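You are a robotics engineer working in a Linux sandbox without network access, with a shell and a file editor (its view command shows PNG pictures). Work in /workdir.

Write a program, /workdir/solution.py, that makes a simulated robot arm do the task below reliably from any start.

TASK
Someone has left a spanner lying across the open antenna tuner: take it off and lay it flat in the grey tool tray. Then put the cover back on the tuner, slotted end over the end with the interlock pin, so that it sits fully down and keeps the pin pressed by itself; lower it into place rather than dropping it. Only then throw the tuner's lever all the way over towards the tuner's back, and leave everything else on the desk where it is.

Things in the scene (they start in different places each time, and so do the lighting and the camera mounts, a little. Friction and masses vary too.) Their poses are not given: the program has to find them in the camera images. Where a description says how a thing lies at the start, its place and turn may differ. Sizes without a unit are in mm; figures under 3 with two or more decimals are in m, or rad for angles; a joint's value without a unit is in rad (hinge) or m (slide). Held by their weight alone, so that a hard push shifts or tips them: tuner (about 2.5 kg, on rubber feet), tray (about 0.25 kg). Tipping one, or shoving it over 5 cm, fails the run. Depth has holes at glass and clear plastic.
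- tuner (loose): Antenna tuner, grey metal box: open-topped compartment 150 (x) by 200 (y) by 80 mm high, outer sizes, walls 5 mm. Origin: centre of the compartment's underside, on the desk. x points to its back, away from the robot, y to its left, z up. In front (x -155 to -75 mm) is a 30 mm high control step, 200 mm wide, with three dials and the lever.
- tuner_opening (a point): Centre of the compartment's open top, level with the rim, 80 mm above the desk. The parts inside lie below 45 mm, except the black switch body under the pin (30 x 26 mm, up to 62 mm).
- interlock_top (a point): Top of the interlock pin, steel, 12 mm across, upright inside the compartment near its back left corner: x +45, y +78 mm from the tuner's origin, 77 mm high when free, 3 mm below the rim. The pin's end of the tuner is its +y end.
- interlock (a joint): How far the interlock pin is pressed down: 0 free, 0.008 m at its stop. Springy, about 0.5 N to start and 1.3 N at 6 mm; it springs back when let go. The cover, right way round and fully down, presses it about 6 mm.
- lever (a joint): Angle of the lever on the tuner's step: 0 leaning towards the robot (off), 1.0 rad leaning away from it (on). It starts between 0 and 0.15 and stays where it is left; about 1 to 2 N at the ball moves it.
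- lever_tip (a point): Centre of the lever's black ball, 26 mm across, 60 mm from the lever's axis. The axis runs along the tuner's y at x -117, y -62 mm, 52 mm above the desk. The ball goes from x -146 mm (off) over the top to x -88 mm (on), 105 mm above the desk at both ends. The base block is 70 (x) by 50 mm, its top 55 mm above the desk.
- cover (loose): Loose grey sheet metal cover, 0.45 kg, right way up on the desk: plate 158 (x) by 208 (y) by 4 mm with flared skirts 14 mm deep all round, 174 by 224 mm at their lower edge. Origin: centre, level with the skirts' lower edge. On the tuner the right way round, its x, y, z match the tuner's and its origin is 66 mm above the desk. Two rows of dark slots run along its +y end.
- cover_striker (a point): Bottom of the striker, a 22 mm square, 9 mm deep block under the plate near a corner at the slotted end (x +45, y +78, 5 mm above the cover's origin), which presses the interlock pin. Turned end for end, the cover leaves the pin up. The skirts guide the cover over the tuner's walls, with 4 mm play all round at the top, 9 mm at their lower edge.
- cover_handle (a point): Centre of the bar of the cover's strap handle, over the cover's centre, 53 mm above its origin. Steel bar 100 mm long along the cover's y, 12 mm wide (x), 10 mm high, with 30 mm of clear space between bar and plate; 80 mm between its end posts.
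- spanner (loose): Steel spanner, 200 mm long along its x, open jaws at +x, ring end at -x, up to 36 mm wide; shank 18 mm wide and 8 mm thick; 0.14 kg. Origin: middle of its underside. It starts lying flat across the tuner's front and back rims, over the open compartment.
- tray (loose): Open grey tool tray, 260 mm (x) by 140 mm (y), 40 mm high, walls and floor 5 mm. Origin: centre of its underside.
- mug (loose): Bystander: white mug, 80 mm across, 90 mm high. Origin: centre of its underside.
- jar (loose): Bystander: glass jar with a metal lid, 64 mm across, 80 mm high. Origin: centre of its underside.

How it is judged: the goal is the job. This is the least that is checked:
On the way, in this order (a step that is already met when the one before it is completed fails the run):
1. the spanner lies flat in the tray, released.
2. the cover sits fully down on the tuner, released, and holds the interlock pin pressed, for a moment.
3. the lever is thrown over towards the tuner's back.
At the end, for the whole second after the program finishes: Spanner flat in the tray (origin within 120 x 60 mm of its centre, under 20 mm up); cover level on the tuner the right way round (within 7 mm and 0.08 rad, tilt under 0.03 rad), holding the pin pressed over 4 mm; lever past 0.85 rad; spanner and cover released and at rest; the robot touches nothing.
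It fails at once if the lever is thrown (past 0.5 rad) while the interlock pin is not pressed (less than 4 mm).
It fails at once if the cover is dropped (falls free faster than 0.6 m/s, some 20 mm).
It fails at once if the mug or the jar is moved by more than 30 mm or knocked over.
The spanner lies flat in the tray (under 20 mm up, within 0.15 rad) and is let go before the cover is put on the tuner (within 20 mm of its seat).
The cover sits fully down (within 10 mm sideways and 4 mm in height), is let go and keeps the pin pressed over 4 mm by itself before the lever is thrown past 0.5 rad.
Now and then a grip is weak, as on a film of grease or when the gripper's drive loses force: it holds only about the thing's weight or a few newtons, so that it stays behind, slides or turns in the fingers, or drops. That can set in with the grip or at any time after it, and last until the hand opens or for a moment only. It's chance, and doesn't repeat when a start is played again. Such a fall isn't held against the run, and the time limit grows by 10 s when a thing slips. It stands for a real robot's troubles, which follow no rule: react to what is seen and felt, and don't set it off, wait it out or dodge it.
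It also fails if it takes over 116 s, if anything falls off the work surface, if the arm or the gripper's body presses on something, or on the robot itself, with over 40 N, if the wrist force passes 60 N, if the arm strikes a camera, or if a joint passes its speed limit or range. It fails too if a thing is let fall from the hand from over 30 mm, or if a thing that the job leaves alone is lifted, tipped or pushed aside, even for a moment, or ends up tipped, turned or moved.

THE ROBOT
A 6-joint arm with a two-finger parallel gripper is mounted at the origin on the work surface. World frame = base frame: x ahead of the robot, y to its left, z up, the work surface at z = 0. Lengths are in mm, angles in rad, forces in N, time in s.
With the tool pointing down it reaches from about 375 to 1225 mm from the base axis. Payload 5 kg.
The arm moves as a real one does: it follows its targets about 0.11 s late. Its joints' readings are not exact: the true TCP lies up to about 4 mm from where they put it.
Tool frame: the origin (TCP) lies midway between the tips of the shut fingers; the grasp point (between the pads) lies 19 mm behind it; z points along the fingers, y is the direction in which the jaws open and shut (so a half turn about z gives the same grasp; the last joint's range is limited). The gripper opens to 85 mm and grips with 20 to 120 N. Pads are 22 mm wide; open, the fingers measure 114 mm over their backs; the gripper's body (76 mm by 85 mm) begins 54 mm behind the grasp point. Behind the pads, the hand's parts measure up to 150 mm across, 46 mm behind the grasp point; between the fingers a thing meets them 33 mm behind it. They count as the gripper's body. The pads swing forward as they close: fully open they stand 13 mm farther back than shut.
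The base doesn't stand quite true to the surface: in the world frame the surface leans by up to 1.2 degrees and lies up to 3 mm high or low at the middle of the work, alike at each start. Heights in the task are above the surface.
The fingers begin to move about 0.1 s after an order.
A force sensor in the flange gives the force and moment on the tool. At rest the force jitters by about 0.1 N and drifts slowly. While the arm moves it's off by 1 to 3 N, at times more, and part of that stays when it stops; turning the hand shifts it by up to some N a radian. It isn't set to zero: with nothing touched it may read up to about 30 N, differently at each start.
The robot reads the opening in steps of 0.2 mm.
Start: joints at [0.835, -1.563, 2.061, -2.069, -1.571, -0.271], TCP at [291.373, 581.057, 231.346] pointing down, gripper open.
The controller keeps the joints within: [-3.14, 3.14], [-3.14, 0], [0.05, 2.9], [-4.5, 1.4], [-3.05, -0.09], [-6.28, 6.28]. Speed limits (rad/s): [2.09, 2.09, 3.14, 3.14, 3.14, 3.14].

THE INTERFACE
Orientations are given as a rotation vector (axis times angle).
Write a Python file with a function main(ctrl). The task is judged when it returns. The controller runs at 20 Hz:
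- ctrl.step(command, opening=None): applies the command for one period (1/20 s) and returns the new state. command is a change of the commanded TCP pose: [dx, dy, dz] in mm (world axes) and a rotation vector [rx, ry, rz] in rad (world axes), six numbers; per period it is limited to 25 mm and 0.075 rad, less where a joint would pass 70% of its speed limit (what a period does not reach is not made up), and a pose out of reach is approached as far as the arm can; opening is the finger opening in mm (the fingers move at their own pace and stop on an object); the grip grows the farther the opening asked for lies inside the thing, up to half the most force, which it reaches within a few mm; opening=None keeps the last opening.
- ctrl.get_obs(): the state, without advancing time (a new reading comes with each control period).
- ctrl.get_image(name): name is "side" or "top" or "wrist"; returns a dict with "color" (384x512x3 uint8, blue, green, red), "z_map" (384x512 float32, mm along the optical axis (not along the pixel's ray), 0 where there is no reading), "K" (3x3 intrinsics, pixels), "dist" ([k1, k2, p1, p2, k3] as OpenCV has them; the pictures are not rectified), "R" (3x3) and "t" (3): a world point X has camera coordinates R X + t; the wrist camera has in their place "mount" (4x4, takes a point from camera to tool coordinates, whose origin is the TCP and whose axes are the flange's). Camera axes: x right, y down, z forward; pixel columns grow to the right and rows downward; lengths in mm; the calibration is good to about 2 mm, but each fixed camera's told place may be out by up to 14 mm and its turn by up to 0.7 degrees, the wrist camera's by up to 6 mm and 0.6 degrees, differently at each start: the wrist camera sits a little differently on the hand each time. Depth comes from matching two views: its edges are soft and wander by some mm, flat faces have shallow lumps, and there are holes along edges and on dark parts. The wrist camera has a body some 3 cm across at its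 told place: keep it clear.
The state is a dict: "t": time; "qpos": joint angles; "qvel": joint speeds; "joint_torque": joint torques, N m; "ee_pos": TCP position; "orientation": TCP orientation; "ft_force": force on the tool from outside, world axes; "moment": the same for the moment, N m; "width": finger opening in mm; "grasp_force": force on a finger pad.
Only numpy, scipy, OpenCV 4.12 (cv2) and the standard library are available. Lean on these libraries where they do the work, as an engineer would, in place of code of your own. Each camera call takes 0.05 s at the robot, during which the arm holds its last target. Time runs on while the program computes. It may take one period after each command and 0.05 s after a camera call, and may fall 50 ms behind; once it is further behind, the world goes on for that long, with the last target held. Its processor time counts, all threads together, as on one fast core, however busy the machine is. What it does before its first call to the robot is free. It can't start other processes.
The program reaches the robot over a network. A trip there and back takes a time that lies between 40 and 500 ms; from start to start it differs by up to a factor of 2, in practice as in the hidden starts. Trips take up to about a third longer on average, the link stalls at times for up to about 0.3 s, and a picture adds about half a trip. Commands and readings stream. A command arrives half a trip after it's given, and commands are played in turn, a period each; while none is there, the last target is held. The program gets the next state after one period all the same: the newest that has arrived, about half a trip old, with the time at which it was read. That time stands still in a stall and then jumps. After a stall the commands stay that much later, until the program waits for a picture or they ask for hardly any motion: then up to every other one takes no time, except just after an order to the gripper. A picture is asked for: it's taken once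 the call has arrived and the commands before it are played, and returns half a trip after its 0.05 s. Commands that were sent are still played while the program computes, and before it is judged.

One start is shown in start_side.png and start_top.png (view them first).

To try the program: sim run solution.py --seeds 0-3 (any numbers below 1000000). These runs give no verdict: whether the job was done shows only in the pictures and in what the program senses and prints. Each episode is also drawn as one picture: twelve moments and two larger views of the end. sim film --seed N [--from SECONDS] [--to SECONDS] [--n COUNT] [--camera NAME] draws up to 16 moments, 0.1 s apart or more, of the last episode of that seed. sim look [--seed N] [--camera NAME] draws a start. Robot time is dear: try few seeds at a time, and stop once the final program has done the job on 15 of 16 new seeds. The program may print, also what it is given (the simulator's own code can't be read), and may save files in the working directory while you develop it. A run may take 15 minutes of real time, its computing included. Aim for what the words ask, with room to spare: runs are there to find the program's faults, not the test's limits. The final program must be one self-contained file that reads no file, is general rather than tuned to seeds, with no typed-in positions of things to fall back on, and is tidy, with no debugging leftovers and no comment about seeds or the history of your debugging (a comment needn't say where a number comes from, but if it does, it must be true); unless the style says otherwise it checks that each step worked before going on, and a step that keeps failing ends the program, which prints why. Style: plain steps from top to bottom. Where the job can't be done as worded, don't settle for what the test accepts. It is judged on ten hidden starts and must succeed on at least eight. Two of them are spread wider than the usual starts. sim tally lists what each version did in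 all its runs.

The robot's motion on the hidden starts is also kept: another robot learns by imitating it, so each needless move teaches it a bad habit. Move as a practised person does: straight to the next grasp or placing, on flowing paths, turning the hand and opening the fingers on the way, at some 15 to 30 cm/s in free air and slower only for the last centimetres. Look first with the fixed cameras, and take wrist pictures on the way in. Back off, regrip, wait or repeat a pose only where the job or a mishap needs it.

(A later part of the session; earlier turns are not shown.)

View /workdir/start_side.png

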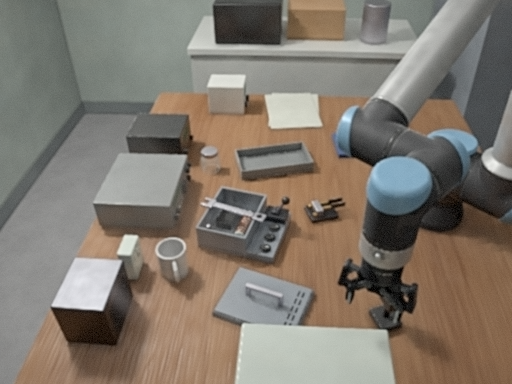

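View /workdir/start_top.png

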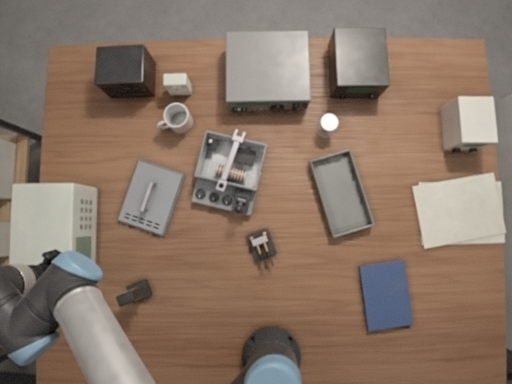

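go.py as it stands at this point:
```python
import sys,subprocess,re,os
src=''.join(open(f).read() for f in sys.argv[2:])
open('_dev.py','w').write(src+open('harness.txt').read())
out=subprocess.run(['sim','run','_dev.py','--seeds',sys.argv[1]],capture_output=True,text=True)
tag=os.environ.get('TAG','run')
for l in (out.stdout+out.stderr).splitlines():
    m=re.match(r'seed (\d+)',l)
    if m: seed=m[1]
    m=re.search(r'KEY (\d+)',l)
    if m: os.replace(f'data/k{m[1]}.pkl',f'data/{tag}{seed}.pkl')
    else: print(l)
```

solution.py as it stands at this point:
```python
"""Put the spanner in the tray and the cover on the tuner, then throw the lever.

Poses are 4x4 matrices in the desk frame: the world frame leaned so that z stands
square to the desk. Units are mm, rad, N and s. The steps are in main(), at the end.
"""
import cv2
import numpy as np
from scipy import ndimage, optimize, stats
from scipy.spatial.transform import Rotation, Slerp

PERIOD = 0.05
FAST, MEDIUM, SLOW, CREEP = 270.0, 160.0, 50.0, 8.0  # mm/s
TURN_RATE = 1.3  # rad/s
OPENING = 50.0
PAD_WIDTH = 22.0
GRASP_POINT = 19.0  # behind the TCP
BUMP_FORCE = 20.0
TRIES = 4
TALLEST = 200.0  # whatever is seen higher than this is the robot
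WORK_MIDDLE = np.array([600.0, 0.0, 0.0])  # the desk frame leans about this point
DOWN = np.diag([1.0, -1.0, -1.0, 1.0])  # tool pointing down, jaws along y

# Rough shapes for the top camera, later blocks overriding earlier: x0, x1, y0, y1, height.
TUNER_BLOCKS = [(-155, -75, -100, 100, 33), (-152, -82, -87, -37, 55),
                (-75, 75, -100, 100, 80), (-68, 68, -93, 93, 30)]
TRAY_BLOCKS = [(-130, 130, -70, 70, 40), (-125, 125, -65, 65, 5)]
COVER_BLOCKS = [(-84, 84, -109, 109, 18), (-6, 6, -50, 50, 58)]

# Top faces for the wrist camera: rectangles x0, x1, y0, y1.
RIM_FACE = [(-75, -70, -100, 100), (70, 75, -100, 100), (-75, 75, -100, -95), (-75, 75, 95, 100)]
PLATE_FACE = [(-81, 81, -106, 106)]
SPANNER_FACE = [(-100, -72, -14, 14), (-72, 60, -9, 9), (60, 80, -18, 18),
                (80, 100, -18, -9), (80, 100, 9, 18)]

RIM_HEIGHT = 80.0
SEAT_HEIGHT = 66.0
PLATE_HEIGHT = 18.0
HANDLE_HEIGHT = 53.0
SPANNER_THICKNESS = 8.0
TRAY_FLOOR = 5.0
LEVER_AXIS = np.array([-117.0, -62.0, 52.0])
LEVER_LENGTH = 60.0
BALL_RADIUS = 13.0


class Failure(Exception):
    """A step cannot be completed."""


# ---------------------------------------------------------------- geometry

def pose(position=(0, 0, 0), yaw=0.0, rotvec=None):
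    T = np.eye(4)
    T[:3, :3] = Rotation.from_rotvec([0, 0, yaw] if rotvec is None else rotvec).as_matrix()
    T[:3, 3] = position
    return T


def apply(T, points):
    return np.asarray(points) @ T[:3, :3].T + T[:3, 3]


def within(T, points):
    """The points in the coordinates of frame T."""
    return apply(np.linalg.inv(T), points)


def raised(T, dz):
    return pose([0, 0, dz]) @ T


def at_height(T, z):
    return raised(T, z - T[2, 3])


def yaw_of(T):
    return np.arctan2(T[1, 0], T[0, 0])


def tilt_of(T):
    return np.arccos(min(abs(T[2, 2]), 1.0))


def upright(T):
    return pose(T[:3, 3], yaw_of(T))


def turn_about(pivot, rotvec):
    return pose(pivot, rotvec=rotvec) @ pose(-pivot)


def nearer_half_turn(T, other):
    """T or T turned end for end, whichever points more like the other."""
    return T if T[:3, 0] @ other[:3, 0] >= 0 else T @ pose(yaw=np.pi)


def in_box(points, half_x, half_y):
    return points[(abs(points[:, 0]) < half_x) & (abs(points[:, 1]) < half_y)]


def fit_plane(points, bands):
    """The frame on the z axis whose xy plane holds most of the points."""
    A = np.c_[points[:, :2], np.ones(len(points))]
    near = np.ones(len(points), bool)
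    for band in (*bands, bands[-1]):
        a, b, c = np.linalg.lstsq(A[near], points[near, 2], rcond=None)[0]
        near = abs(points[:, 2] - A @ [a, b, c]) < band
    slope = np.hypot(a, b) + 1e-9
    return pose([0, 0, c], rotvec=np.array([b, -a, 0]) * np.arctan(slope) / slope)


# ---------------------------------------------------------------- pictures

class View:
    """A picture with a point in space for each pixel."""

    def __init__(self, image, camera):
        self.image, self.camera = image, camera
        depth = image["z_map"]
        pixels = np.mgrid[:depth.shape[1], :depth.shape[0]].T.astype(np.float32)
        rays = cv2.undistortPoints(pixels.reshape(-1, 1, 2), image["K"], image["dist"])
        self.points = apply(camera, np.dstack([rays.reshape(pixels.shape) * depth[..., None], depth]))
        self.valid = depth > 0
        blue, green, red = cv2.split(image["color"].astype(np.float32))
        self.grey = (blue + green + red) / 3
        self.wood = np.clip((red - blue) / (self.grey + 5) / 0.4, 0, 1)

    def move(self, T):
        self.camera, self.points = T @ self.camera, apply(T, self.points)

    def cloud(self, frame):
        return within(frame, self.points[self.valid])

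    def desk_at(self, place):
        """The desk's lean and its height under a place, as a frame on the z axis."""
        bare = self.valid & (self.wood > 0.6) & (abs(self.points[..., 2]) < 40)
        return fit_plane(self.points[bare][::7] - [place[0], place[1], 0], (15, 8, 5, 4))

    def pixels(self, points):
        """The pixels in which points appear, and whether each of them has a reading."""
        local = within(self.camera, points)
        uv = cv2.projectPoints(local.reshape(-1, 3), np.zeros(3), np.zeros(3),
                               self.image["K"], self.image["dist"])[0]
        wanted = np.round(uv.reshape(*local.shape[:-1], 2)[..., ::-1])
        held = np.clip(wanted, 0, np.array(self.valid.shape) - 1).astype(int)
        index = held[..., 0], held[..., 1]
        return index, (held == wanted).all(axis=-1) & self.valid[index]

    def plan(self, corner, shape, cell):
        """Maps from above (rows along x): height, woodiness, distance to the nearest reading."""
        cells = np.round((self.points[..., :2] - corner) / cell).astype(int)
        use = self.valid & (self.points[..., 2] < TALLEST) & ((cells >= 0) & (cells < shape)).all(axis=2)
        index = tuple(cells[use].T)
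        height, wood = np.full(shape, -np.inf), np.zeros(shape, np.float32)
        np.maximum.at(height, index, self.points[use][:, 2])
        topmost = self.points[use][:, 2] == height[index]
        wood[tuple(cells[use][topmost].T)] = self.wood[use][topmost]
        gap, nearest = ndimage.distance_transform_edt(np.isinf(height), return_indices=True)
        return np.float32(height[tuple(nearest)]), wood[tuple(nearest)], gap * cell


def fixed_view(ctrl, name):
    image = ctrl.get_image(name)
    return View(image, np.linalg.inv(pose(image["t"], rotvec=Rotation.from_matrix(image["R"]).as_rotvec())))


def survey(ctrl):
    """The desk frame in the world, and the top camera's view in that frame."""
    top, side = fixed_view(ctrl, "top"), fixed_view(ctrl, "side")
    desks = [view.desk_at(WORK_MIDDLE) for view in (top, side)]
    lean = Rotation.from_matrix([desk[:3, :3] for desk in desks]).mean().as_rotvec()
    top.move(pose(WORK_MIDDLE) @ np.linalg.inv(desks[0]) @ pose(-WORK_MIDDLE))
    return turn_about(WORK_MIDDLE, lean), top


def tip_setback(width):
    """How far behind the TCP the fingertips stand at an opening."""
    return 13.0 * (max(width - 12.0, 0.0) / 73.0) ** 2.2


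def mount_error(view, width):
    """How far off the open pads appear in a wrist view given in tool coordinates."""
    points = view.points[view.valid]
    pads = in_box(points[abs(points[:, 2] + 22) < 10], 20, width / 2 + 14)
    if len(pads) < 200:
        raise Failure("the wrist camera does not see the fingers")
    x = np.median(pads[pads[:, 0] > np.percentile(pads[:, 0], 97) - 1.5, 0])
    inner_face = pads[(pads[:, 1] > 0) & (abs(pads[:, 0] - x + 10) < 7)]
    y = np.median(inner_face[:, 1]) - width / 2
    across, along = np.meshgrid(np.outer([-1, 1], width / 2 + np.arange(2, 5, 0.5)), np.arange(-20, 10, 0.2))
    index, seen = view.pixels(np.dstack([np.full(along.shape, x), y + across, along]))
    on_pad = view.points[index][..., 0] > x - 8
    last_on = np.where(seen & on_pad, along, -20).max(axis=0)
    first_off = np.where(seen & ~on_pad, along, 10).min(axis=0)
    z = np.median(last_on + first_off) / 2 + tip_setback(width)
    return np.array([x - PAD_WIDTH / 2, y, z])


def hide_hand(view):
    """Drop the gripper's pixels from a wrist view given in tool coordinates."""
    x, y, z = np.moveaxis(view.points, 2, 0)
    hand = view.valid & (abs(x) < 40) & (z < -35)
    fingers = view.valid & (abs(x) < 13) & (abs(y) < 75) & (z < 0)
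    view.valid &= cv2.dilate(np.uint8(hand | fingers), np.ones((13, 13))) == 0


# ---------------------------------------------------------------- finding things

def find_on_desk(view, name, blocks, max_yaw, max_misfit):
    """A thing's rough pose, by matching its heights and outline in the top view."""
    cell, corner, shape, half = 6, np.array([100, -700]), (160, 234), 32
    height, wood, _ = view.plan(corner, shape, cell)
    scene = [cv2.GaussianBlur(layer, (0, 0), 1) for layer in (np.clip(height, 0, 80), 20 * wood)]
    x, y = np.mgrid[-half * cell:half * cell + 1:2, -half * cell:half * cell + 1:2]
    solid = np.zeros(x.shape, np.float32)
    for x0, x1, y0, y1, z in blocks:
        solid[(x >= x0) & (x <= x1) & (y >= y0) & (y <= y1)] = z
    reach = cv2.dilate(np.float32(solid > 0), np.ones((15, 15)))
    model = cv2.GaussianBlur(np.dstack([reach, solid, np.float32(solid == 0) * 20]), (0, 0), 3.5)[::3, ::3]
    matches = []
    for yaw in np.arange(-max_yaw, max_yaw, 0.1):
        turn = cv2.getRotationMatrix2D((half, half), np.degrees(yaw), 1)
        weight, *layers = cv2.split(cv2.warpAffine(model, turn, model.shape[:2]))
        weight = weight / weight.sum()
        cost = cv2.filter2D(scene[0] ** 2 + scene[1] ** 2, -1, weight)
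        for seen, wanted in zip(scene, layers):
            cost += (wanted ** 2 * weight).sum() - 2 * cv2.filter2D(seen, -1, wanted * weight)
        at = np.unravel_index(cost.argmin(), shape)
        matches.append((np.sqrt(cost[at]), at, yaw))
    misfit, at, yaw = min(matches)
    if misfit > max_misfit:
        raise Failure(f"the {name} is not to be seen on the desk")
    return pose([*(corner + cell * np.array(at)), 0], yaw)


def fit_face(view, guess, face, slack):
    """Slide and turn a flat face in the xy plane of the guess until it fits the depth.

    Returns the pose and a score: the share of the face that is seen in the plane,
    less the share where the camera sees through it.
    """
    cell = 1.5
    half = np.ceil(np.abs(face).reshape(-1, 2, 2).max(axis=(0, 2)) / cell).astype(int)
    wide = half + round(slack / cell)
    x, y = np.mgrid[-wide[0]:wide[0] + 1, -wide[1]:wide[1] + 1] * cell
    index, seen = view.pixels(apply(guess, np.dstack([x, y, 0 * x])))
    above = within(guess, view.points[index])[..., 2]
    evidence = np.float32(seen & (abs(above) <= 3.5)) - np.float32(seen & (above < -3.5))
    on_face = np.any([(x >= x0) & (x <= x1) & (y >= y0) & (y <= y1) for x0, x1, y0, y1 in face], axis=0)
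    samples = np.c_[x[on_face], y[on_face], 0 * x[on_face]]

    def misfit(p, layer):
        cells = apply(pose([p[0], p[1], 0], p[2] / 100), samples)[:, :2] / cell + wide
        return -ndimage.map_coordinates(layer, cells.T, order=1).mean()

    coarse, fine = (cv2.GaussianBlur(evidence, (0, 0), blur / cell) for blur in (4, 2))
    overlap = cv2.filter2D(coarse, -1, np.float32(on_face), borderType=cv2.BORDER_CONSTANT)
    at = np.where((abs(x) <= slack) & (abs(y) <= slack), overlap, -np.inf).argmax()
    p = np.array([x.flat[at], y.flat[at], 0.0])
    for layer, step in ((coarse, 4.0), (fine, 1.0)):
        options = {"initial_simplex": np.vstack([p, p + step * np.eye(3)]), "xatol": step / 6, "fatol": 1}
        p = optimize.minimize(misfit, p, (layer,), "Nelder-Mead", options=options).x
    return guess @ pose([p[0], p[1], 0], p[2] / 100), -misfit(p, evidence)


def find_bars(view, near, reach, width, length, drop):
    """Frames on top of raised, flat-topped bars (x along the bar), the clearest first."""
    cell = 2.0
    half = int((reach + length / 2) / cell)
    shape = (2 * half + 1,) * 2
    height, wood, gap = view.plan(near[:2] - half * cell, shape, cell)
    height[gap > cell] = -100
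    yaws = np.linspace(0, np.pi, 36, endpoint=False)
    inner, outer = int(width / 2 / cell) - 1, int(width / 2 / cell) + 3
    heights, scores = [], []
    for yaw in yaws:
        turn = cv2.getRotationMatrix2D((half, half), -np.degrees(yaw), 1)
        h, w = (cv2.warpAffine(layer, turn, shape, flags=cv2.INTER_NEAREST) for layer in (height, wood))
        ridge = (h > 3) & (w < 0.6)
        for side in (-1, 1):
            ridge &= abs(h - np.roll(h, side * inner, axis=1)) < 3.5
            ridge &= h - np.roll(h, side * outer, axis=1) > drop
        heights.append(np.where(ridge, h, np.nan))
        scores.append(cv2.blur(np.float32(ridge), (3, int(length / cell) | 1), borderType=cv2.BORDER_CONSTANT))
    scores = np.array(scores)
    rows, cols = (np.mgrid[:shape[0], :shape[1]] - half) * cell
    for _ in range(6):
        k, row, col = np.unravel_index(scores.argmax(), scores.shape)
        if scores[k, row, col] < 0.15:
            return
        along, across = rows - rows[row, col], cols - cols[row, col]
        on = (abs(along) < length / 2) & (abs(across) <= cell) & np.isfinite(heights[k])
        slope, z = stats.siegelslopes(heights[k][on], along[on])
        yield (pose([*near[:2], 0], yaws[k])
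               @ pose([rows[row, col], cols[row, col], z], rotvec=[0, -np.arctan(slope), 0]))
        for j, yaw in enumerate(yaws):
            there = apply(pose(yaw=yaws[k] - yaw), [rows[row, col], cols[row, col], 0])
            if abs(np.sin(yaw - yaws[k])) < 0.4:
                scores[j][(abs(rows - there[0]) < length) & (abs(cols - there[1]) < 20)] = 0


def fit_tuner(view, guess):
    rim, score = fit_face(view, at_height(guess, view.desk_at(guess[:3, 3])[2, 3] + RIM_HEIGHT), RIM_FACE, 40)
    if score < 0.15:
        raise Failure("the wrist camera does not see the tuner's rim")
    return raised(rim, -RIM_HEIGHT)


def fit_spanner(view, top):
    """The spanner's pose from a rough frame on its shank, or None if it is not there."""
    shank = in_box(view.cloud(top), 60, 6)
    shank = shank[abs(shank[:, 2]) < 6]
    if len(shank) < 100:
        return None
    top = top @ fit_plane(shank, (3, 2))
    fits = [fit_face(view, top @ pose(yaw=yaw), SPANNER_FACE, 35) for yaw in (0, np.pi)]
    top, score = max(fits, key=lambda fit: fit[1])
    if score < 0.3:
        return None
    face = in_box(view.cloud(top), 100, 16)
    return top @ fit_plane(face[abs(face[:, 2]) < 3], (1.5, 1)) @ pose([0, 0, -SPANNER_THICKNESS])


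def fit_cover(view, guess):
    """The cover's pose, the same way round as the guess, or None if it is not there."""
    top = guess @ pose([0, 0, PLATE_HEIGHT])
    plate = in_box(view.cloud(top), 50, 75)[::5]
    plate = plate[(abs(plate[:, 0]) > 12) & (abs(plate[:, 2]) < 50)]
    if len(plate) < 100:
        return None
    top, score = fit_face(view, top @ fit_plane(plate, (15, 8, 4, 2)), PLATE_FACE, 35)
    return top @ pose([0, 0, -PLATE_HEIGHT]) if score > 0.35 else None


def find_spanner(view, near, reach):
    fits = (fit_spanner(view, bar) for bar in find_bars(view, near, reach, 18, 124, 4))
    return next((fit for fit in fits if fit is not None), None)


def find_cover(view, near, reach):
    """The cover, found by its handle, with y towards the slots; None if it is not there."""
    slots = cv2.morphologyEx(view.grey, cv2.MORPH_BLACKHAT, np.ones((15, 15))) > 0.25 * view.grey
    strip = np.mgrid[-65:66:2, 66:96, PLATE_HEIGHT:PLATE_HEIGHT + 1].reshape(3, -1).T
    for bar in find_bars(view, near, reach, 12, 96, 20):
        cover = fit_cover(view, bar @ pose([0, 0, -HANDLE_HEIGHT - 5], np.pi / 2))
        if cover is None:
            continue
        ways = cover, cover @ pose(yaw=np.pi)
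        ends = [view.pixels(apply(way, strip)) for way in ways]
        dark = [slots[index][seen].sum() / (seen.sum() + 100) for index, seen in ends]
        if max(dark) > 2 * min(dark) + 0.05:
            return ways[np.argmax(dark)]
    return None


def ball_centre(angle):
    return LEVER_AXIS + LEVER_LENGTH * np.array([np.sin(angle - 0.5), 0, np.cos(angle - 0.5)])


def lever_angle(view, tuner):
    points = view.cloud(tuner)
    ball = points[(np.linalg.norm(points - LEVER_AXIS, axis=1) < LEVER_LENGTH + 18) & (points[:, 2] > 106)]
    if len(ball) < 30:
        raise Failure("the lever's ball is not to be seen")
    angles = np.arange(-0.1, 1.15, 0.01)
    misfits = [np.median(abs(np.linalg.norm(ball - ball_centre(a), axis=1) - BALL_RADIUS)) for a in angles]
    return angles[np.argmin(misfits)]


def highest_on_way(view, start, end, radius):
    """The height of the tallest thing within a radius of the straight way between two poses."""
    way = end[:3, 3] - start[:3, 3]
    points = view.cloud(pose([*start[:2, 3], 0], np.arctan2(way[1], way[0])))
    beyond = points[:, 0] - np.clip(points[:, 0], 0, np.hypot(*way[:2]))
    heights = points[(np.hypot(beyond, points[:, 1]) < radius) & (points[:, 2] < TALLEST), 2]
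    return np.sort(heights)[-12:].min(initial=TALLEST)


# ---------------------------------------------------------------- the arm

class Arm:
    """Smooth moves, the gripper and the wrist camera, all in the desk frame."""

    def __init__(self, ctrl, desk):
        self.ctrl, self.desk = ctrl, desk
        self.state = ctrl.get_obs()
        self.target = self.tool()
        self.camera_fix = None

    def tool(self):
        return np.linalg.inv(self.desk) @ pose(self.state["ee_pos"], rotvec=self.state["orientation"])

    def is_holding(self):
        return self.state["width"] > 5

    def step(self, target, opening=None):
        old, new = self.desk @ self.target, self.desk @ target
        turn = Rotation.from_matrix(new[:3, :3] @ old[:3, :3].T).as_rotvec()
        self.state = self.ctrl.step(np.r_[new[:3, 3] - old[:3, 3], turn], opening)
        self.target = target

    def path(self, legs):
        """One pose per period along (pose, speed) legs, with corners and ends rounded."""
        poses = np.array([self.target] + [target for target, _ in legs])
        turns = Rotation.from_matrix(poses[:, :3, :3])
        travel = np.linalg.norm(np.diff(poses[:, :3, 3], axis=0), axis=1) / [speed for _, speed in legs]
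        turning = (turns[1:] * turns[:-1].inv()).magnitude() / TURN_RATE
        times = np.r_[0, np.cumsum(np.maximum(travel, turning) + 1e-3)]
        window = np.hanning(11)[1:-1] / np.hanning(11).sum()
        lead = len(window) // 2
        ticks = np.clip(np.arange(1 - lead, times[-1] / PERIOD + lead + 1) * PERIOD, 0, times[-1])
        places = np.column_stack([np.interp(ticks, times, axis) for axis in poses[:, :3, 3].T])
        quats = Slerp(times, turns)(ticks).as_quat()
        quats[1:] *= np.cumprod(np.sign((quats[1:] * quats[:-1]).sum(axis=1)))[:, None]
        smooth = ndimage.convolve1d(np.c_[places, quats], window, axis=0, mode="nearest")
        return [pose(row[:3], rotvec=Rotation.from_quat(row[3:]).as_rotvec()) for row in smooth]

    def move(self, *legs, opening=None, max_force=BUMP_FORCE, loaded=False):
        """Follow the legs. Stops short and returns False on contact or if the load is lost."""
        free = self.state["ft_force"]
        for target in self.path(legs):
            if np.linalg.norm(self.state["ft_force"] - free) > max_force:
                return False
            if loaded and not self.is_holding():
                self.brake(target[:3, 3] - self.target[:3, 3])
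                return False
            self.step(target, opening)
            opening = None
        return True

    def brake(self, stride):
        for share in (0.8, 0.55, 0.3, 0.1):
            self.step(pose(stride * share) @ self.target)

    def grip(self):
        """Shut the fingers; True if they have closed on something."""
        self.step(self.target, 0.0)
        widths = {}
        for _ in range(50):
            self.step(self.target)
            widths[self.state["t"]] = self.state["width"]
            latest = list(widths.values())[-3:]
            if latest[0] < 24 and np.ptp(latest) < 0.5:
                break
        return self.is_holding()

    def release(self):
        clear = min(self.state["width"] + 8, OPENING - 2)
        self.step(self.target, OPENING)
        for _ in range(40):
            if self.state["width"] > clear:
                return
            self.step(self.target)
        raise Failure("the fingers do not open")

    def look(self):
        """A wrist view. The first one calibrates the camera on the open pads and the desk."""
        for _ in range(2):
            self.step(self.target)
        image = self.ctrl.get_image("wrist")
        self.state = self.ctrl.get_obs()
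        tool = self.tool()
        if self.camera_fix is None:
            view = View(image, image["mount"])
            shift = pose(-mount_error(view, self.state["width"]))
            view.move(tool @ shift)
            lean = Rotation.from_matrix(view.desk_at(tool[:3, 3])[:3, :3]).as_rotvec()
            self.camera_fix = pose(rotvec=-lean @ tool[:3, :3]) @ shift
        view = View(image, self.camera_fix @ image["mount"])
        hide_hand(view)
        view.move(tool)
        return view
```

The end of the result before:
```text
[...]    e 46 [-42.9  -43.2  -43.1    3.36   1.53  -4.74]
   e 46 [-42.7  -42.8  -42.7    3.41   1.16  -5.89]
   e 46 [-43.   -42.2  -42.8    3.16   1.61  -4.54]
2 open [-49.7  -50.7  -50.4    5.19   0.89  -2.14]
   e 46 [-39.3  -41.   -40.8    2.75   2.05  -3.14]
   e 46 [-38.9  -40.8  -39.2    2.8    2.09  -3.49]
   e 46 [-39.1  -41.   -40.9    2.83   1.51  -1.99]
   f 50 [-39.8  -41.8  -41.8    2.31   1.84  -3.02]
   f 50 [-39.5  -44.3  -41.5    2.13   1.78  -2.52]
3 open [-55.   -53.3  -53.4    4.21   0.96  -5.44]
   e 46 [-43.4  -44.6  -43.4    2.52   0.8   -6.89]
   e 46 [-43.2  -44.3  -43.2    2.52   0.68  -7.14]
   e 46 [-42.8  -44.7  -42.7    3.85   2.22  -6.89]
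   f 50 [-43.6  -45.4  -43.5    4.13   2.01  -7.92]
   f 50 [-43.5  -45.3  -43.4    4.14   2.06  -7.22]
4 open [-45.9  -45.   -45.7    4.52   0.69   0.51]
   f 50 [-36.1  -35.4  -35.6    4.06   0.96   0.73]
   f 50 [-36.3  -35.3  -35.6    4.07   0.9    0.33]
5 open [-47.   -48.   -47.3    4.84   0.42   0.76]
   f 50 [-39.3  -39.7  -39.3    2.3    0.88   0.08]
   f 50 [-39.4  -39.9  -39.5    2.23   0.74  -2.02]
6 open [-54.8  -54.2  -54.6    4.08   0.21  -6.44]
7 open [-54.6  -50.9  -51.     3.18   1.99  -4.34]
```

```bash
cd /workdir; python3 - <<'E'
s=open('solution.py').read()
a=s.index("def tip_setback");b=s.index("def mount_error")
s=s[:a]+s[b:]
s=s.replace("+ tip_setback(width)","+ TIP_SETBACK")
s=s.replace("PAD_WIDTH = 22.0","TIP_SETBACK = 7.0  # the tips appear this far behind the TCP at OPENING; measured by touch\nPAD_WIDTH = 22.0")
s=s.replace("FAST, MEDIUM, SLOW, CREEP = 270.0, 160.0, 50.0, 8.0","FAST, MEDIUM, SLOW = 270.0, 170.0, 60.0")
s=s.replace("PLATE_FACE = [(-81, 81, -106, 106)]\n","PLATE_FACE = [(-81, 81, -106, 106)]\nHANDLE_FACE = [(-6, 6, -50, 50)]\n")
s=s.replace('''    return top @ pose([0, 0, -PLATE_HEIGHT]) if score > 0.35 else None
''','''    cover = top @ pose([0, 0, -PLATE_HEIGHT])
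    # From close by the plate's ends are out of sight, so the handle gives the place along y.
    handle, handle_score = fit_face(view, cover @ pose([0, 0, HANDLE_HEIGHT + 5]), HANDLE_FACE, 30)
    if score < 0.3 or handle_score < 0.05:
        return None
    return cover @ pose([0, within(cover, handle[:3, 3])[1], 0])
''')
s=s.replace('''    if score < 0.3:
        return None
    face = in_box(view.cloud(top), 100, 16)
    return top @ fit_plane(face[abs(face[:, 2]) < 3], (1.5, 1)) @ pose([0, 0, -SPANNER_THICKNESS])
''','''    level = in_box(view.cloud(top), 100, 30)
    level = level[abs(level[:, 2]) < 3]
    beside, on_shank = abs(level[:, 1]) > 21, abs(level[:, 1]) < 9
    if score < 0.2 or beside.sum() > 0.3 * on_shank.sum():
        return None
    return top @ fit_plane(level[~beside], (1.5, 1)) @ pose([0, 0, -SPANNER_THICKNESS])
''')
s+='''

# ---------------------------------------------------------------- the steps

def viewpoint(arm, thing, height):
    """A tool pose, x along the thing's x, from which the wrist camera sees all of the thing."""
    return at_height(nearer_half_turn(upright(thing) @ DOWN, arm.target), height) @ pose([-20, 0, 0])


def search(arm, find, name):
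    """After a mishap: rise with open fingers and look for a thing near the hand."""
    print(f"looking for the {name} again")
    place = upright(arm.tool())
    for offset in ([-20, 0, 0], [-120, 0, 0], [80, 0, 0]):
        above = at_height(place @ pose(offset), 250) @ DOWN
        arm.move((at_height(arm.target, max(arm.target[2, 3], 190)), MEDIUM), (above, FAST),
                 opening=OPENING, max_force=np.inf)
        view = arm.look()
        thing = find(view, place[:3, 3], 200)
        if thing is not None:
            return view, thing
    raise Failure(f"the {name} cannot be found")


def pick(arm, grasp, opening):
    approach = grasp @ pose([0, 0, -60]), FAST
    return arm.move(approach, (grasp @ pose([0, 0, -12]), MEDIUM), (grasp, SLOW), opening=opening) and arm.grip()


def carry(arm, goal, height):
    """Lift to a TCP height, cross over and come down to the goal; False if the load is lost."""
    if arm.move((at_height(arm.target, height), 0.8 * FAST), (at_height(goal, height), FAST),
                (goal, MEDIUM), loaded=True):
        return True
    if arm.is_holding():
        raise Failure("the load has bumped into something")
    return False


def set_down(arm, held, rest):
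    """Lower the held thing, now at the pose held, to its resting pose and let go."""
    goal = rest @ np.linalg.inv(held) @ arm.tool()
    lowered = arm.move((raised(goal, 22), MEDIUM), (goal, SLOW), max_force=10, loaded=True)
    arm.release()
    return lowered


def spanner_grasp(arm, view, spanner):
    """The tool pose and opening nearest the spanner's middle at which the fingers have room."""
    pitch = np.clip(-np.arcsin(spanner[2, 0]), -0.35, 0.35)
    options = []
    for shift in (0, 12, -12, 24, -24, 36, -36):
        frame = pose(apply(spanner, [shift, 0, 0]), yaw_of(spanner)) @ pose(rotvec=[0, pitch, 0])
        points = in_box(view.cloud(frame), PAD_WIDTH / 2 + 4, 80)
        for opening in (OPENING - 8, 26):
            out = abs(points[:, 1]) - opening / 2
            underside = np.select([abs(points[:, 1]) < 13, out < 9, out < 17, out < 42], [np.inf, 0, 10, 40], np.inf)
            rise = max(np.sort(points[:, 2] - underside)[-20] + 2, 0)
            options.append((rise + abs(shift) / 12 - opening / 20, rise, opening, frame))
    _, rise, opening, frame = min(options, key=lambda option: option[0])
    if rise > SPANNER_THICKNESS - 2:
        raise Failure("there is no room for the fingers beside the spanner")
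    return nearer_half_turn(frame @ pose([0, 0, rise]) @ DOWN, arm.target), opening


def lies_in_tray(spanner, tray):
    ends = within(tray, apply(spanner, [[-95, 0, 0], [95, 0, 0]]))
    return (abs(ends) < [135, 70, TRAY_FLOOR + 8]).all() and tilt_of(spanner) < 0.1


def stow_spanner(arm, view, tuner, tray):
    spanner = find_spanner(view, tuner[:3, 3], 70)
    for _ in range(TRIES):
        if spanner is None:
            view, spanner = search(arm, find_spanner, "spanner")
            if lies_in_tray(spanner, tray):
                return
        grasp, opening = spanner_grasp(arm, view, spanner)
        top_in_hand = np.linalg.inv(grasp) @ spanner @ pose([0, 0, SPANNER_THICKNESS])
        over_tray = raised(nearer_half_turn(tray, spanner), 65) @ np.linalg.inv(top_in_hand)
        spanner = None
        if not (pick(arm, grasp, opening) and carry(arm, over_tray, tuner[2, 3] + 140)):
            continue

        view = arm.look()
        held = fit_spanner(view, arm.tool() @ top_in_hand)
        if held is None:
            held = find_spanner(view, arm.tool()[:3, 3], 60)
        if not arm.is_holding():
            continue
        if held is None:
            raise Failure("the spanner cannot be made out in the hand")
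        tray = at_height(tray, view.desk_at(tray[:3, 3])[2, 3])
        rest = raised(nearer_half_turn(tray, held), TRAY_FLOOR)
        if set_down(arm, held, raised(rest, 2)):
            laid = fit_spanner(arm.look(), raised(rest, SPANNER_THICKNESS))
            if laid is not None and lies_in_tray(laid, tray):
                return
    raise Failure("the spanner could not be laid in the tray")


def is_seated(cover, seat):
    off = np.linalg.inv(seat) @ cover
    return (abs(off[:3, 3]) < [10, 10, 2.5]).all() and abs(yaw_of(off)) < 0.08 and tilt_of(off) < 0.025


def fit_cover_on(arm, top, rough, tuner):
    seat = raised(tuner, SEAT_HEIGHT)
    above = viewpoint(arm, rough @ pose(yaw=np.pi / 2), 185)
    height = max(highest_on_way(top, arm.target, above, 60) + 30, 150)
    arm.move((at_height(arm.target, height), FAST), (at_height(above, max(height, above[2, 3])), FAST))
    view = arm.look()
    cover = find_cover(view, rough[:3, 3], 50)
    for _ in range(TRIES):
        if cover is None:
            view, cover = search(arm, find_cover, "cover")
            if is_seated(cover, seat):
                return
        grasp = cover @ pose([0, 0, HANDLE_HEIGHT - GRASP_POINT], np.pi / 2) @ DOWN
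        grasp = nearer_half_turn(grasp, arm.target)
        in_hand = np.linalg.inv(grasp) @ cover
        over_seat = raised(seat, 42) @ np.linalg.inv(in_hand)
        tallest = max(highest_on_way(v, cover, seat, 165) for v in (top, view))
        cover = None
        if not (pick(arm, grasp, 36) and carry(arm, over_seat, tallest + 25 + in_hand[2, 3])):
            continue

        held = fit_cover(arm.look(), arm.tool() @ in_hand)
        if not arm.is_holding():
            continue
        if held is None:
            raise Failure("the cover cannot be made out in the hand")
        set_down(arm, held, raised(seat, 0.7))
        laid = fit_cover(arm.look(), seat)
        if laid is not None and is_seated(laid, seat):
            return
    raise Failure("the cover could not be seated on the tuner")


def throw_lever(arm, tuner):
    """Straddle the ball with the open fingers and roll it over with the nearer pad."""
    hand = nearer_half_turn(pose(yaw=np.pi / 2) @ DOWN, np.linalg.inv(tuner) @ arm.target)

    def pushing(angle, gap=0.0):
        offset = [OPENING / 2 - BALL_RADIUS - gap, 0, BALL_RADIUS * angle - 27]
        return tuner @ pose(ball_centre(angle) + offset) @ hand

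    clear = tuner[2, 3] + 145
    angle, aim = 0.0, 1.0
    for _ in range(TRIES):
        start = pushing(angle, gap=8)
        arc = [(pushing(a), 1.5 * SLOW) for a in np.linspace(angle, aim - 0.1, 6)]
        arm.move((at_height(arm.target, max(clear, arm.target[2, 3])), MEDIUM), (at_height(start, clear), FAST),
                 (start, MEDIUM), *arc, (pushing(aim), SLOW / 3))
        arm.move((at_height(pushing(aim, gap=15), clear), MEDIUM), max_force=np.inf)
        angle = lever_angle(arm.look(), tuner)
        if angle > 0.93:
            return
        aim += min(1.0 - angle, 0.08)
    raise Failure("the lever does not go all the way over")


def main(ctrl):
    try:
        # 1. Find everything with the fixed cameras.
        desk, top = survey(ctrl)
        rough_tuner = find_on_desk(top, "tuner", TUNER_BLOCKS, max_yaw=1.0, max_misfit=25)
        tray = find_on_desk(top, "tray", TRAY_BLOCKS, max_yaw=np.pi / 2, max_misfit=12)
        cover = find_on_desk(top, "cover", COVER_BLOCKS, max_yaw=np.pi / 2, max_misfit=12)

        # 2. Measure the tuner on the way to the spanner; this also shows the top camera's offset.
        arm = Arm(ctrl, desk)
        arm.move((viewpoint(arm, rough_tuner, 205), FAST), opening=OPENING)
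        view = arm.look()
        tuner = fit_tuner(view, rough_tuner)
        offset = pose(tuner[:3, 3] - rough_tuner[:3, 3])
        top.move(offset)

        # 3. Spanner into the tray.
        stow_spanner(arm, view, tuner, offset @ tray)
        print("the spanner lies in the tray")

        # 4. Cover onto the tuner.
        seat_cover(arm, top, offset @ cover, tuner)
        print("the cover is seated")

        # 5. Lever over.
        throw_lever(arm, tuner)
        print("the lever is thrown")
    except Failure as reason:
        print(f"stopped: {reason}")
'''
s=s.replace("def fit_cover_on","def seat_cover")
open('solution.py','w').write(s)
E
cat > dbg.py <<'E'

np.set_printoptions(precision=2,suppress=True)
def _wrap(name,fn):
    f=globals()[name]
    def g(*a,**k):
        r=f(*a,**k);fn(r,*a);return r
    globals()[name]=g
def _off(a,b):
    o=np.linalg.inv(b)@a;return '%s yaw %.3f tilt %.3f'%(o[:3,3],yaw_of(o),tilt_of(o))
_wrap('fit_face',lambda r,*a:print('[%d:%.2f]'%(len(a[2]),r[1]),end=''))
_wrap('is_seated',lambda r,a,b:print(' seated',r,_off(a,b)))
_wrap('lies_in_tray',lambda r,a,b:print(' intray',r,_off(a,b)))
_wrap('set_down',lambda r,arm,a,b:print(' setdown',r,_off(a,b)))
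_wrap('lever_angle',lambda r,*a:print(' lever %.2f'%r))
_wrap('spanner_grasp',lambda r,arm,v,s:print(' grasp',within(s,r[0][:3,3]),r[1],s[:3,3],'tilt %.2f'%tilt_of(s)))
E
python3 go.py 0-3 solution.py dbg.py
```

```text
seed 0: ran (28.8 s, 1.14 s of it while the program computed)
  peaks (forces smoothed over 0.04 s; joint_speed as a share of its limit): {'wrist_N': 6.97, 'joint_speed': 0.31}
  printed:
    [4:0.34][5:0.48][5:0.66] grasp [-0.  0.  0.] 42.0 [606.46 -42.32  81.09] tilt 0.00
    [5:0.29][5:0.25] setdown True [ 1.11  1.08 51.49] yaw -0.012 tilt 0.001
    [5:0.43][5:0.37] intray True [0.01 0.01 5.12] yaw 0.000 tilt 0.002
    the spanner lies in the tray
    [1:0.86][1:0.42][1:0.54][1:0.24] setdown True [-0.41  1.64 40.68] yaw 0.001 tilt 0.003
    [1:0.56][1:0.37] seated True [ 0.05 -0.28  0.43] yaw 0.000 tilt 0.015
    the cover is seated
     lever 0.98
    the lever is thrown
    end t 26.5583
seed 1: ran (28.98 s, 1.22 s of it while the program computed)
  peaks (forces smoothed over 0.04 s; joint_speed as a share of its limit): {'wrist_N': 5.94, 'joint_speed': 0.56}
  printed:
    [4:0.29][5:0.66][5:0.48] grasp [-0. -0.  0.] 42.0 [630.37  78.52  81.61] tilt 0.00
    [5:0.30][5:0.26] setdown True [-0.07  0.08 49.06] yaw -0.000 tilt 0.002
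    [5:0.44][5:0.38] intray True [-0.02  0.19  4.92] yaw -0.002 tilt 0.002
    the spanner lies in the tray
    [1:0.85][1:0.35][1:0.52][1:0.21] setdown True [ 0.08 -0.46 39.73] yaw 0.012 tilt 0.005
    [1:0.54][1:0.32] seated True [-1.16 -0.1  -0.32] yaw -0.011 tilt 0.013
    the cover is seated
     lever 1.00
    the lever is thrown
    end t 26.8
seed 2: ran (30.24 s, 1.18 s of it while the program computed)
  peaks (forces smoothed over 0.04 s; joint_speed as a share of its limit): {'wrist_N': 6.78, 'joint_speed': 0.3}
  printed:
    [4:0.27][5:0.52][5:0.62] grasp [0. 0. 0.] 42.0 [598.28  77.84  81.87] tilt 0.00
    [5:0.30][5:0.25] setdown True [-0.15  0.47 50.18] yaw -0.006 tilt 0.004
    [5:0.44][5:0.38] intray True [-0.16 -0.    4.95] yaw 0.000 tilt 0.003
    the spanner lies in the tray
    [1:0.84][1:0.36][1:0.53][1:0.23] setdown True [ 1.03 -0.2  40.11] yaw -0.000 tilt 0.001
    [1:0.55][1:0.36] seated True [-1.67 -0.08  0.05] yaw -0.000 tilt 0.010
    the cover is seated
     lever 0.97
    the lever is thrown
    end t 27.875
seed 3: ran (28.62 s, 1.24 s of it while the program computed)
  peaks (forces smoothed over 0.04 s; joint_speed as a share of its limit): {'wrist_N': 6.48, 'joint_speed': 0.27}
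  printed:
    [4:0.28][5:0.46][5:0.60] grasp [-0. -0.  0.] 42.0 [561.77 -47.47  81.49] tilt 0.00
    [5:0.31][5:0.26] setdown True [-0.11  1.52 46.88] yaw -0.001 tilt 0.002
    [5:0.44][5:0.37] intray True [ 0.02 -0.04  5.13] yaw -0.001 tilt 0.003
    the spanner lies in the tray
    [1:0.83][1:0.38][1:0.52][1:0.23] setdown True [-0.3  -1.11 39.97] yaw 0.001 tilt 0.001
    [1:0.54][1:0.32] seated True [ 0.15  0.2  -0.16] yaw -0.000 tilt 0.009
    the cover is seated
     lever 1.00
    the lever is thrown
    end t 26.4917
seed 0 drawn, picture: /workdir/pics/film_20_0.png
seed 1 drawn, picture: /workdir/pics/film_20_1.png
seed 2 drawn, picture: /workdir/pics/film_20_2.png
seed 3 drawn, picture: /workdir/pics/film_20_3.png
4 run
```

View /workdir/pics/film_20_1.png

```bash
cd /workdir; cat > tr.py <<'E'
import pickle,sys,numpy as np
from solution import *
np.set_printoptions(precision=1,suppress=True)
log,ims=pickle.load(open(f'data/{sys.argv[1]}.pkl','rb'))
f0=log[0][2]['ft_force'];at={k for *_,k in ims}
for i,(c,op,o) in enumerate(log):
    if i%int(sys.argv[2])==0 or op is not None or i in at: print('%.2f'%o['t'],o['ee_pos'],'v%.0f'%(np.linalg.norm(c[:3])*20),'yaw%.2f'%yaw_of(pose(rotvec=o['orientation'])),o['ft_force']-f0,'w%.1f g%.0f'%(o['width'],o['grasp_force']),op if op is not None else '','PIC' if i in at else '')
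E
python3 tr.py run1 4
```

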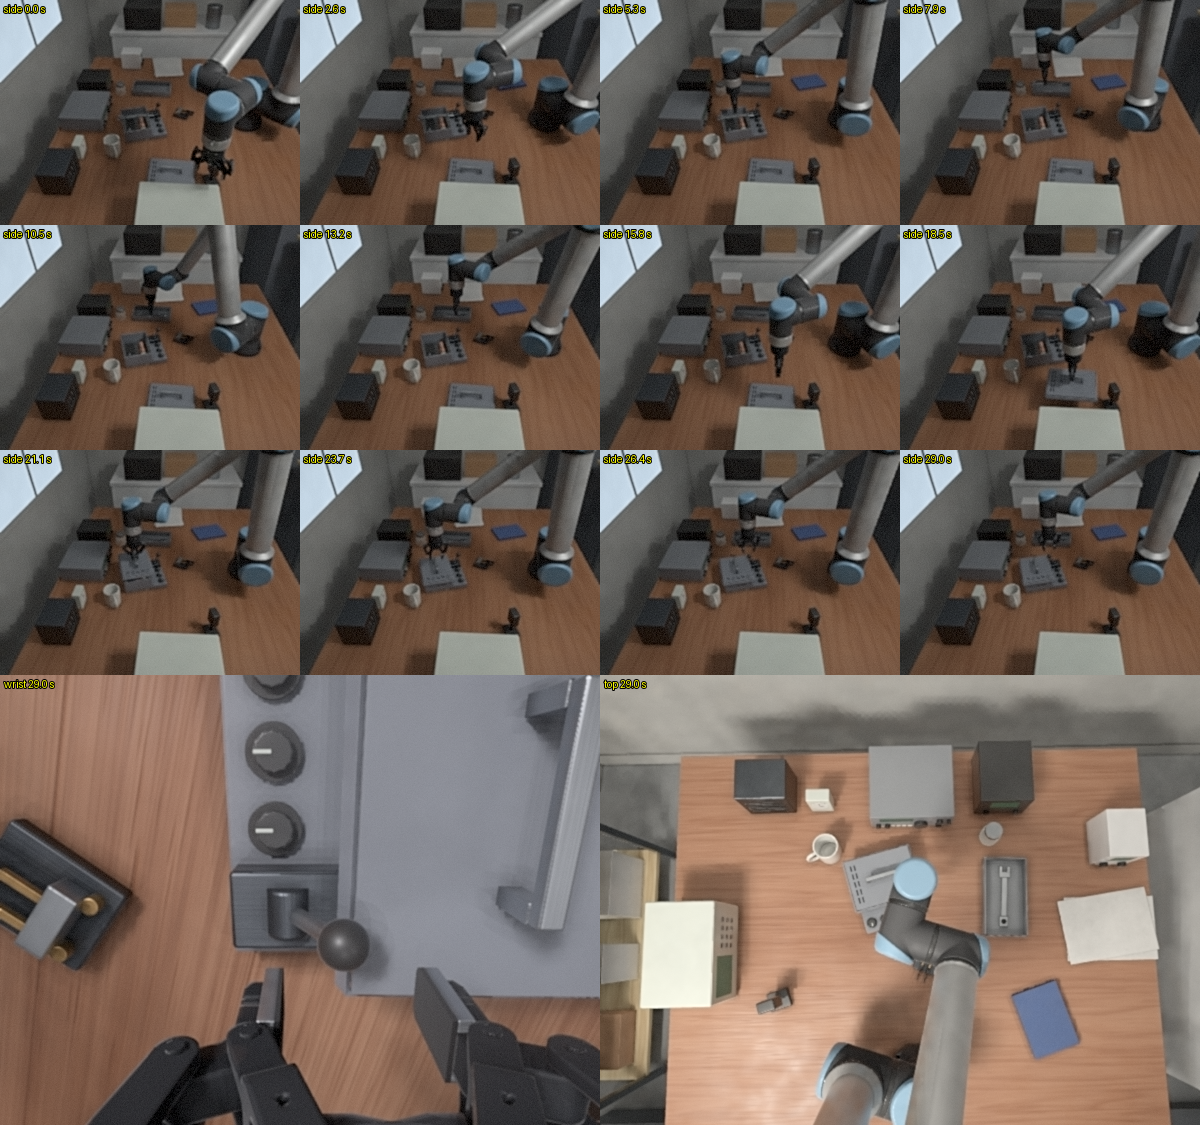

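```text
1.23 [291.4 581.1 231.3] v5 yaw1.11 [0. 0. 0.] w85.5 g0 50.0 PIC
1.43 [291.4 581.1 231.3] v162 yaw1.11 [0.1 0.1 0.1] w85.5 g0  
1.61 [292.9 578.8 231.2] v270 yaw1.10 [-0.7  2.4 -0.6] w72.2 g0  
1.79 [304.4 560.9 230.3] v270 yaw1.07 [-2.1  2.7  0.5] w50.2 g0  
2.01 [333.6 515.6 228. ] v270 yaw0.99 [-0.2  0.4 -0.6] w50.0 g0  
2.23 [365.1 466.5 225.4] v270 yaw0.91 [ 1.5  1.6 -0.2] w50.0 g0  
2.38 [388.1 430.6 223.5] v270 yaw0.85 [-0.6  1.   0.4] w50.0 g0  
2.62 [423.2 375.7 220.6] v270 yaw0.76 [-1.1  0.9  1.3] w50.0 g0  
2.83 [452.3 330.4 218.2] v270 yaw0.68 [-1.6 -0.3  0.8] w50.0 g0  
3.02 [481.4 285.  215.9] v270 yaw0.60 [-1.3 -0.8  0.2] w50.0 g0  
3.20 [506.8 245.3 213.8] v270 yaw0.53 [-0.5 -0.1 -1.1] w50.0 g0  
3.42 [537.5 197.3 211.2] v199 yaw0.45 [-1.2  0.9  0.2] w50.0 g0  
3.62 [564.9 154.6 209.1] v19 yaw0.38 [-1.9 -0.9 -1.4] w50.0 g0  
4.39 [595.  107.1 206.5] v5 yaw0.30 [-3.2  0.2 -0.5] w50.0 g0 42.0 PIC
4.60 [595.  107.1 206.5] v161 yaw0.30 [-3.   0.3 -0.6] w50.0 g0  
4.80 [597.  105.5 203.3] v237 yaw0.30 [-2.5  0.3  1.2] w42.0 g0  
4.99 [608.   95.9 183.4] v168 yaw0.27 [-3.6 -0.4  2. ] w42.0 g0  
5.19 [624.7  80.9 144.1] v90 yaw0.23 [-2.  -1.2  1. ] w42.0 g0  
5.40 [629.3  77.1 108.6] v19 yaw0.22 [-3.  -1.1 -0.3] w42.0 g0  
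5.59 [629.4  77.3  90.1] v0 yaw0.22 [-3.2  0.2 -0.2] w42.0 g0 0.0 
5.79 [629.5  77.3  83.6] v0 yaw0.22 [-3.  -0.6  0.2] w42.0 g0  
5.97 [629.6  77.3  83. ] v0 yaw0.22 [-3.4 -0.3  0.4] w27.5 g0  
6.20 [629.8  77.3  83.2] v4 yaw0.22 [-3.3 -0.1  4. ] w16.0 g61  
6.38 [629.8  77.3  83.2] v129 yaw0.22 [-3.4 -0.1  3.8] w16.0 g61  
6.58 [629.4  77.3  84.6] v171 yaw0.22 [-2.9 -0.2 -0.8] w16.0 g60  
6.78 [629.1  77.  100.2] v254 yaw0.22 [-3.4  0.4 -2.8] w16.0 g60  
6.98 [627.6  65.8 132.8] v270 yaw0.21 [-2.9  1.  -0.2] w16.0 g60  
7.20 [619.9  20.4 141.9] v270 yaw0.18 [-4.1  0.7 -1.4] w16.0 g60  
7.40 [610.9 -32.4 141.2] v270 yaw0.14 [-3.3 -0.5 -1. ] w16.0 g60  
7.58 [603.  -79.  140.5] v270 yaw0.10 [-3.9 -0.1 -1. ] w16.0 g60  
7.80 [ 592.9 -138.8  139.5] v270 yaw0.06 [-4.5 -0.3  0.6] w16.0 g60  
8.00 [ 584.  -192.   138.7] v232 yaw0.02 [-4.3  0.9 -0.7] w16.0 g60  
8.19 [ 575.4 -242.9  137.9] v149 yaw-0.02 [-3.7  1.8 -2.1] w16.0 g60  
8.40 [ 567.3 -291.5  132.8] v168 yaw-0.06 [-3.4 -1.1  0.4] w16.0 g60  
8.60 [ 564.6 -307.9  109.2] v80 yaw-0.07 [-4.7  0.9 -0.9] w16.0 g60  
8.80 [ 564.6 -308.2   76.6] v1 yaw-0.07 [-3.7 -0.5 -1.3] w16.0 g60  
9.38 [ 564.7 -307.8   53.8] v3 yaw-0.07 [-4.  -0.2 -0.4] w16.0 g60  PIC
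9.43 [ 564.7 -307.8   53.8] v15 yaw-0.07 [-3.7 -0.1 -0.5] w16.0 g60  
9.67 [ 564.7 -307.9   53.7] v111 yaw-0.07 [-3.7 -0.2 -0.3] w16.0 g60  
9.85 [ 564.8 -307.8   49.4] v73 yaw-0.07 [-4.4 -0.  -0.9] w16.0 g60  
10.06 [ 565.  -307.6   33.2] v42 yaw-0.07 [-3.2  0.6 -0.4] w16.0 g60  
10.24 [ 565.  -307.3   17.4] v3 yaw-0.07 [-4.   0.  -0.4] w16.0 g60  
10.36 [ 565.1 -307.2   10.7] v0 yaw-0.07 [-3.3 -0.1 -0.8] w16.0 g60 50.0 
10.46 [ 565.1 -307.1    6.9] v0 yaw-0.07 [-3.5  0.3 -0.6] w16.0 g60  
10.67 [ 565.1 -307.1    4.7] v0 yaw-0.07 [-3.8  0.3  0.3] w21.8 g0  
11.29 [ 565.2 -307.2    4.7] v5 yaw-0.07 [-3.3  0.   0.2] w50.0 g0  PIC
11.54 [ 565.2 -307.2    4.7] v162 yaw-0.07 [-3.7  0.2  0.1] w50.0 g0  
11.74 [ 564.9 -307.2    9.4] v269 yaw-0.07 [-3.4 -0.2 -1.5] w50.0 g0  
11.91 [ 564.7 -307.5   35.2] v232 yaw-0.07 [-4.4  0.7 -0.5] w50.0 g0  
12.10 [ 564.6 -308.4   82.7] v236 yaw-0.07 [-2.4  0.9 -2.5] w50.0 g0  
12.33 [ 561.8 -297.9  134.5] v270 yaw-0.07 [-2.5 -2.3  0.9] w50.0 g0  
12.53 [ 553.5 -262.7  147.8] v270 yaw-0.07 [-3.7 -2.2  0.7] w50.0 g0  
12.73 [ 542.5 -215.   151.1] v270 yaw-0.07 [-4.  -1.1  1.3] w50.0 g0  
12.93 [ 530.9 -164.7  154.2] v270 yaw-0.06 [-2.7  0.   1.4] w50.0 g0  
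13.14 [ 517.9 -107.8  157.7] v270 yaw-0.06 [-3.8  1.4  0.8] w50.0 g0  
13.29 [508.8 -68.4 160.1] v270 yaw-0.06 [-3.2  0.4 -0.1] w50.0 g0  
13.54 [493.7  -2.8 164.1] v270 yaw-0.06 [-4.4 -0.1  0.3] w50.0 g0  
13.73 [482.2  47.5 167.1] v270 yaw-0.06 [-3.6 -0.2 -0. ] w50.0 g0  
13.94 [469.6 102.2 170.5] v270 yaw-0.05 [-4.  0.  0.] w50.0 g0  
14.14 [457.5 154.7 173.7] v270 yaw-0.05 [-3.5  0.   0.5] w50.0 g0  
14.34 [445.4 207.2 176.9] v270 yaw-0.05 [-4.5 -0.6  0.7] w50.0 g0  
14.52 [434.9 253.1 179.8] v269 yaw-0.05 [-4.8  0.7 -0.1] w50.0 g0  
14.74 [421.3 312.2 183.4] v153 yaw-0.05 [-3.8 -0.7  0.2] w50.0 g0  
14.92 [410.8 357.7 186.3] v4 yaw-0.04 [-3.8  0.4  0.2] w50.0 g0  
15.53 [399.6 405.  189.1] v5 yaw-0.04 [-3.6 -0.3 -0.4] w50.0 g0 36 PIC
15.63 [399.6 405.  189.1] v24 yaw-0.04 [-3.6 -0.4 -0.5] w50.0 g0  
15.78 [399.6 405.  189.1] v210 yaw-0.04 [-3.8 -0.4 -0.5] w50.0 g0  
16.02 [400.8 405.3 185.5] v246 yaw-0.04 [-4.5 -0.3  1.9] w36.0 g0  
16.23 [410.1 407.  154.2] v173 yaw-0.04 [-4.8  0.4  0.6] w36.0 g0  
16.43 [421.9 408.8 106.7] v95 yaw-0.04 [-3.  -0.4 -0.1] w36.0 g0  
16.62 [425.8 409.7  69.2] v21 yaw-0.04 [-3.8  0.   0.2] w36.0 g0  
16.81 [426.1 410.1  47.7] v0 yaw-0.04 [-4.4  0.2 -0.4] w36.0 g0 0.0 
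17.02 [426.3 410.2  39.2] v0 yaw-0.04 [-4.1 -0.2  0.4] w36.0 g0  
17.19 [426.4 410.3  38.5] v0 yaw-0.04 [-4.   0.4  0.3] w30.2 g0  
17.43 [426.5 410.4  38.6] v0 yaw-0.04 [-4.8 -0.1  2.8] w10.7 g59  
17.62 [426.5 410.4  38.6] v86 yaw-0.04 [-4.8  0.   2.9] w10.7 g59  
17.83 [426.2 410.2  38.9] v212 yaw-0.04 [-3.8  0.6 -4.7] w10.7 g58  
18.02 [425.7 409.8  50.8] v216 yaw-0.04 [-3.6  0.5 -6.6] w10.7 g58  
18.23 [425.7 409.4  89.6] v215 yaw-0.04 [-3.7  0.5 -4.3] w10.7 g58  
18.43 [425.4 408.9 132.6] v165 yaw-0.04 [-3.6 -0.1 -4.6] w10.7 g58  
18.62 [425.3 408.  171.8] v254 yaw-0.04 [-4.1  0.6 -4.4] w10.7 g58  
18.82 [433.7 394.  203.5] v258 yaw0.04 [-4.1  1.4 -2.6] w10.7 g58  
18.99 [452.8 363.3 208.8] v258 yaw0.22 [-4.3  0.7 -4.9] w10.7 g58  
19.20 [481.1 318.2 208.6] v258 yaw0.49 [-2.7 -0.9 -4.4] w10.7 g58  
19.43 [513.1 267.3 208.1] v258 yaw0.79 [-0.7 -0.  -4.5] w10.7 g58  
19.62 [539.4 225.5 207.8] v258 yaw1.04 [-1.1  0.6 -4.3] w10.7 g58  
19.83 [568.  180.1 207.4] v198 yaw1.31 [ 2.1  0.8 -4.1] w10.7 g58  
20.03 [595.3 136.6 206.9] v158 yaw1.57 [ 0.4  1.6 -4.4] w10.7 g58  
20.23 [616.8 102.8 200.5] v105 yaw1.77 [ 2.6  2.5 -2.5] w10.7 g58  
20.43 [623.3  92.8 174.6] v5 yaw1.83 [ 3.2  3.2 -5.3] w10.7 g58  
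21.06 [623.6  92.9 144.8] v3 yaw1.84 [ 1.5  2.3 -3.9] w10.7 g58  PIC
21.30 [623.6  92.9 144.8] v79 yaw1.84 [ 1.5  2.3 -4. ] w10.7 g58  
21.50 [623.7  92.9 143.5] v72 yaw1.83 [ 1.2  2.6 -3.2] w10.7 g58  
21.70 [623.5  93.3 131. ] v41 yaw1.83 [ 1.5  2.5 -3.5] w10.7 g58  
21.90 [623.1  93.7 115.7] v3 yaw1.82 [ 0.7  1.9 -3.9] w10.7 g58  
22.00 [623.2  93.8 110.3] v0 yaw1.82 [ 1.7  2.5 -4.7] w10.7 g58 50.0 
22.09 [623.2  93.8 107. ] v0 yaw1.82 [ 2.1  3.  -3.5] w10.7 g58  
22.29 [623.4  93.8 105. ] v0 yaw1.82 [1.8 2.4 0.8] w15.5 g0  
22.98 [623.6  93.8 105.1] v3 yaw1.82 [1.6 2.5 0.6] w50.0 g0  PIC
23.18 [623.6  93.8 105.1] v102 yaw1.82 [1.6 2.6 0.6] w50.0 g0  
23.38 [623.5  93.7 107.6] v147 yaw1.82 [ 1.6  2.5 -0.2] w50.0 g0  
23.57 [622.8  93.1 122.8] v263 yaw1.82 [ 1.3  3.2 -0.7] w50.0 g0  
23.78 [607.1  79.6 144.7] v267 yaw1.83 [3.5 2.9 1.4] w50.0 g0  
23.97 [572.7  51.7 147.3] v161 yaw1.83 [2.9 4.3 1. ] w50.0 g0  
24.17 [532.1  18.7 145.6] v166 yaw1.83 [0.9 2.5 1.6] w50.0 g0  
24.38 [506.8  -1.6 129. ] v87 yaw1.84 [1.  1.8 0.4] w50.0 g0  
24.56 [504.3  -3.4 103.2] v86 yaw1.84 [0.8 2.8 0.3] w50.0 g0  
24.77 [510.8  -1.2  83. ] v89 yaw1.84 [ 1.8  2.6 -1.4] w50.0 g0  
24.98 [525.7   2.6  87. ] v80 yaw1.84 [-0.9  1.4  2.3] w50.0 g1  
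25.18 [542.    6.9  92.4] v33 yaw1.84 [0.  2.9 1.7] w50.0 g1  
25.37 [556.   10.8  93.5] v9 yaw1.84 [ 0.4  2.8 -1. ] w50.0 g1  
25.57 [564.3  13.1  92.6] v0 yaw1.84 [ 0.2  2.4 -1.2] w50.0 g1  
25.77 [566.6  13.7  92.1] v68 yaw1.84 [ 0.5  2.3 -1.3] w50.0 g1  
25.97 [566.8  13.8  92.2] v159 yaw1.84 [ 0.9  2.5 -1.1] w50.0 g1  
26.17 [564.4  13.  100.9] v57 yaw1.84 [ 2.2  3.2 -1.4] w50.0 g0  
26.37 [557.5  10.7 127.1] v0 yaw1.84 [ 1.1  2.7 -0.4] w50.0 g0
```

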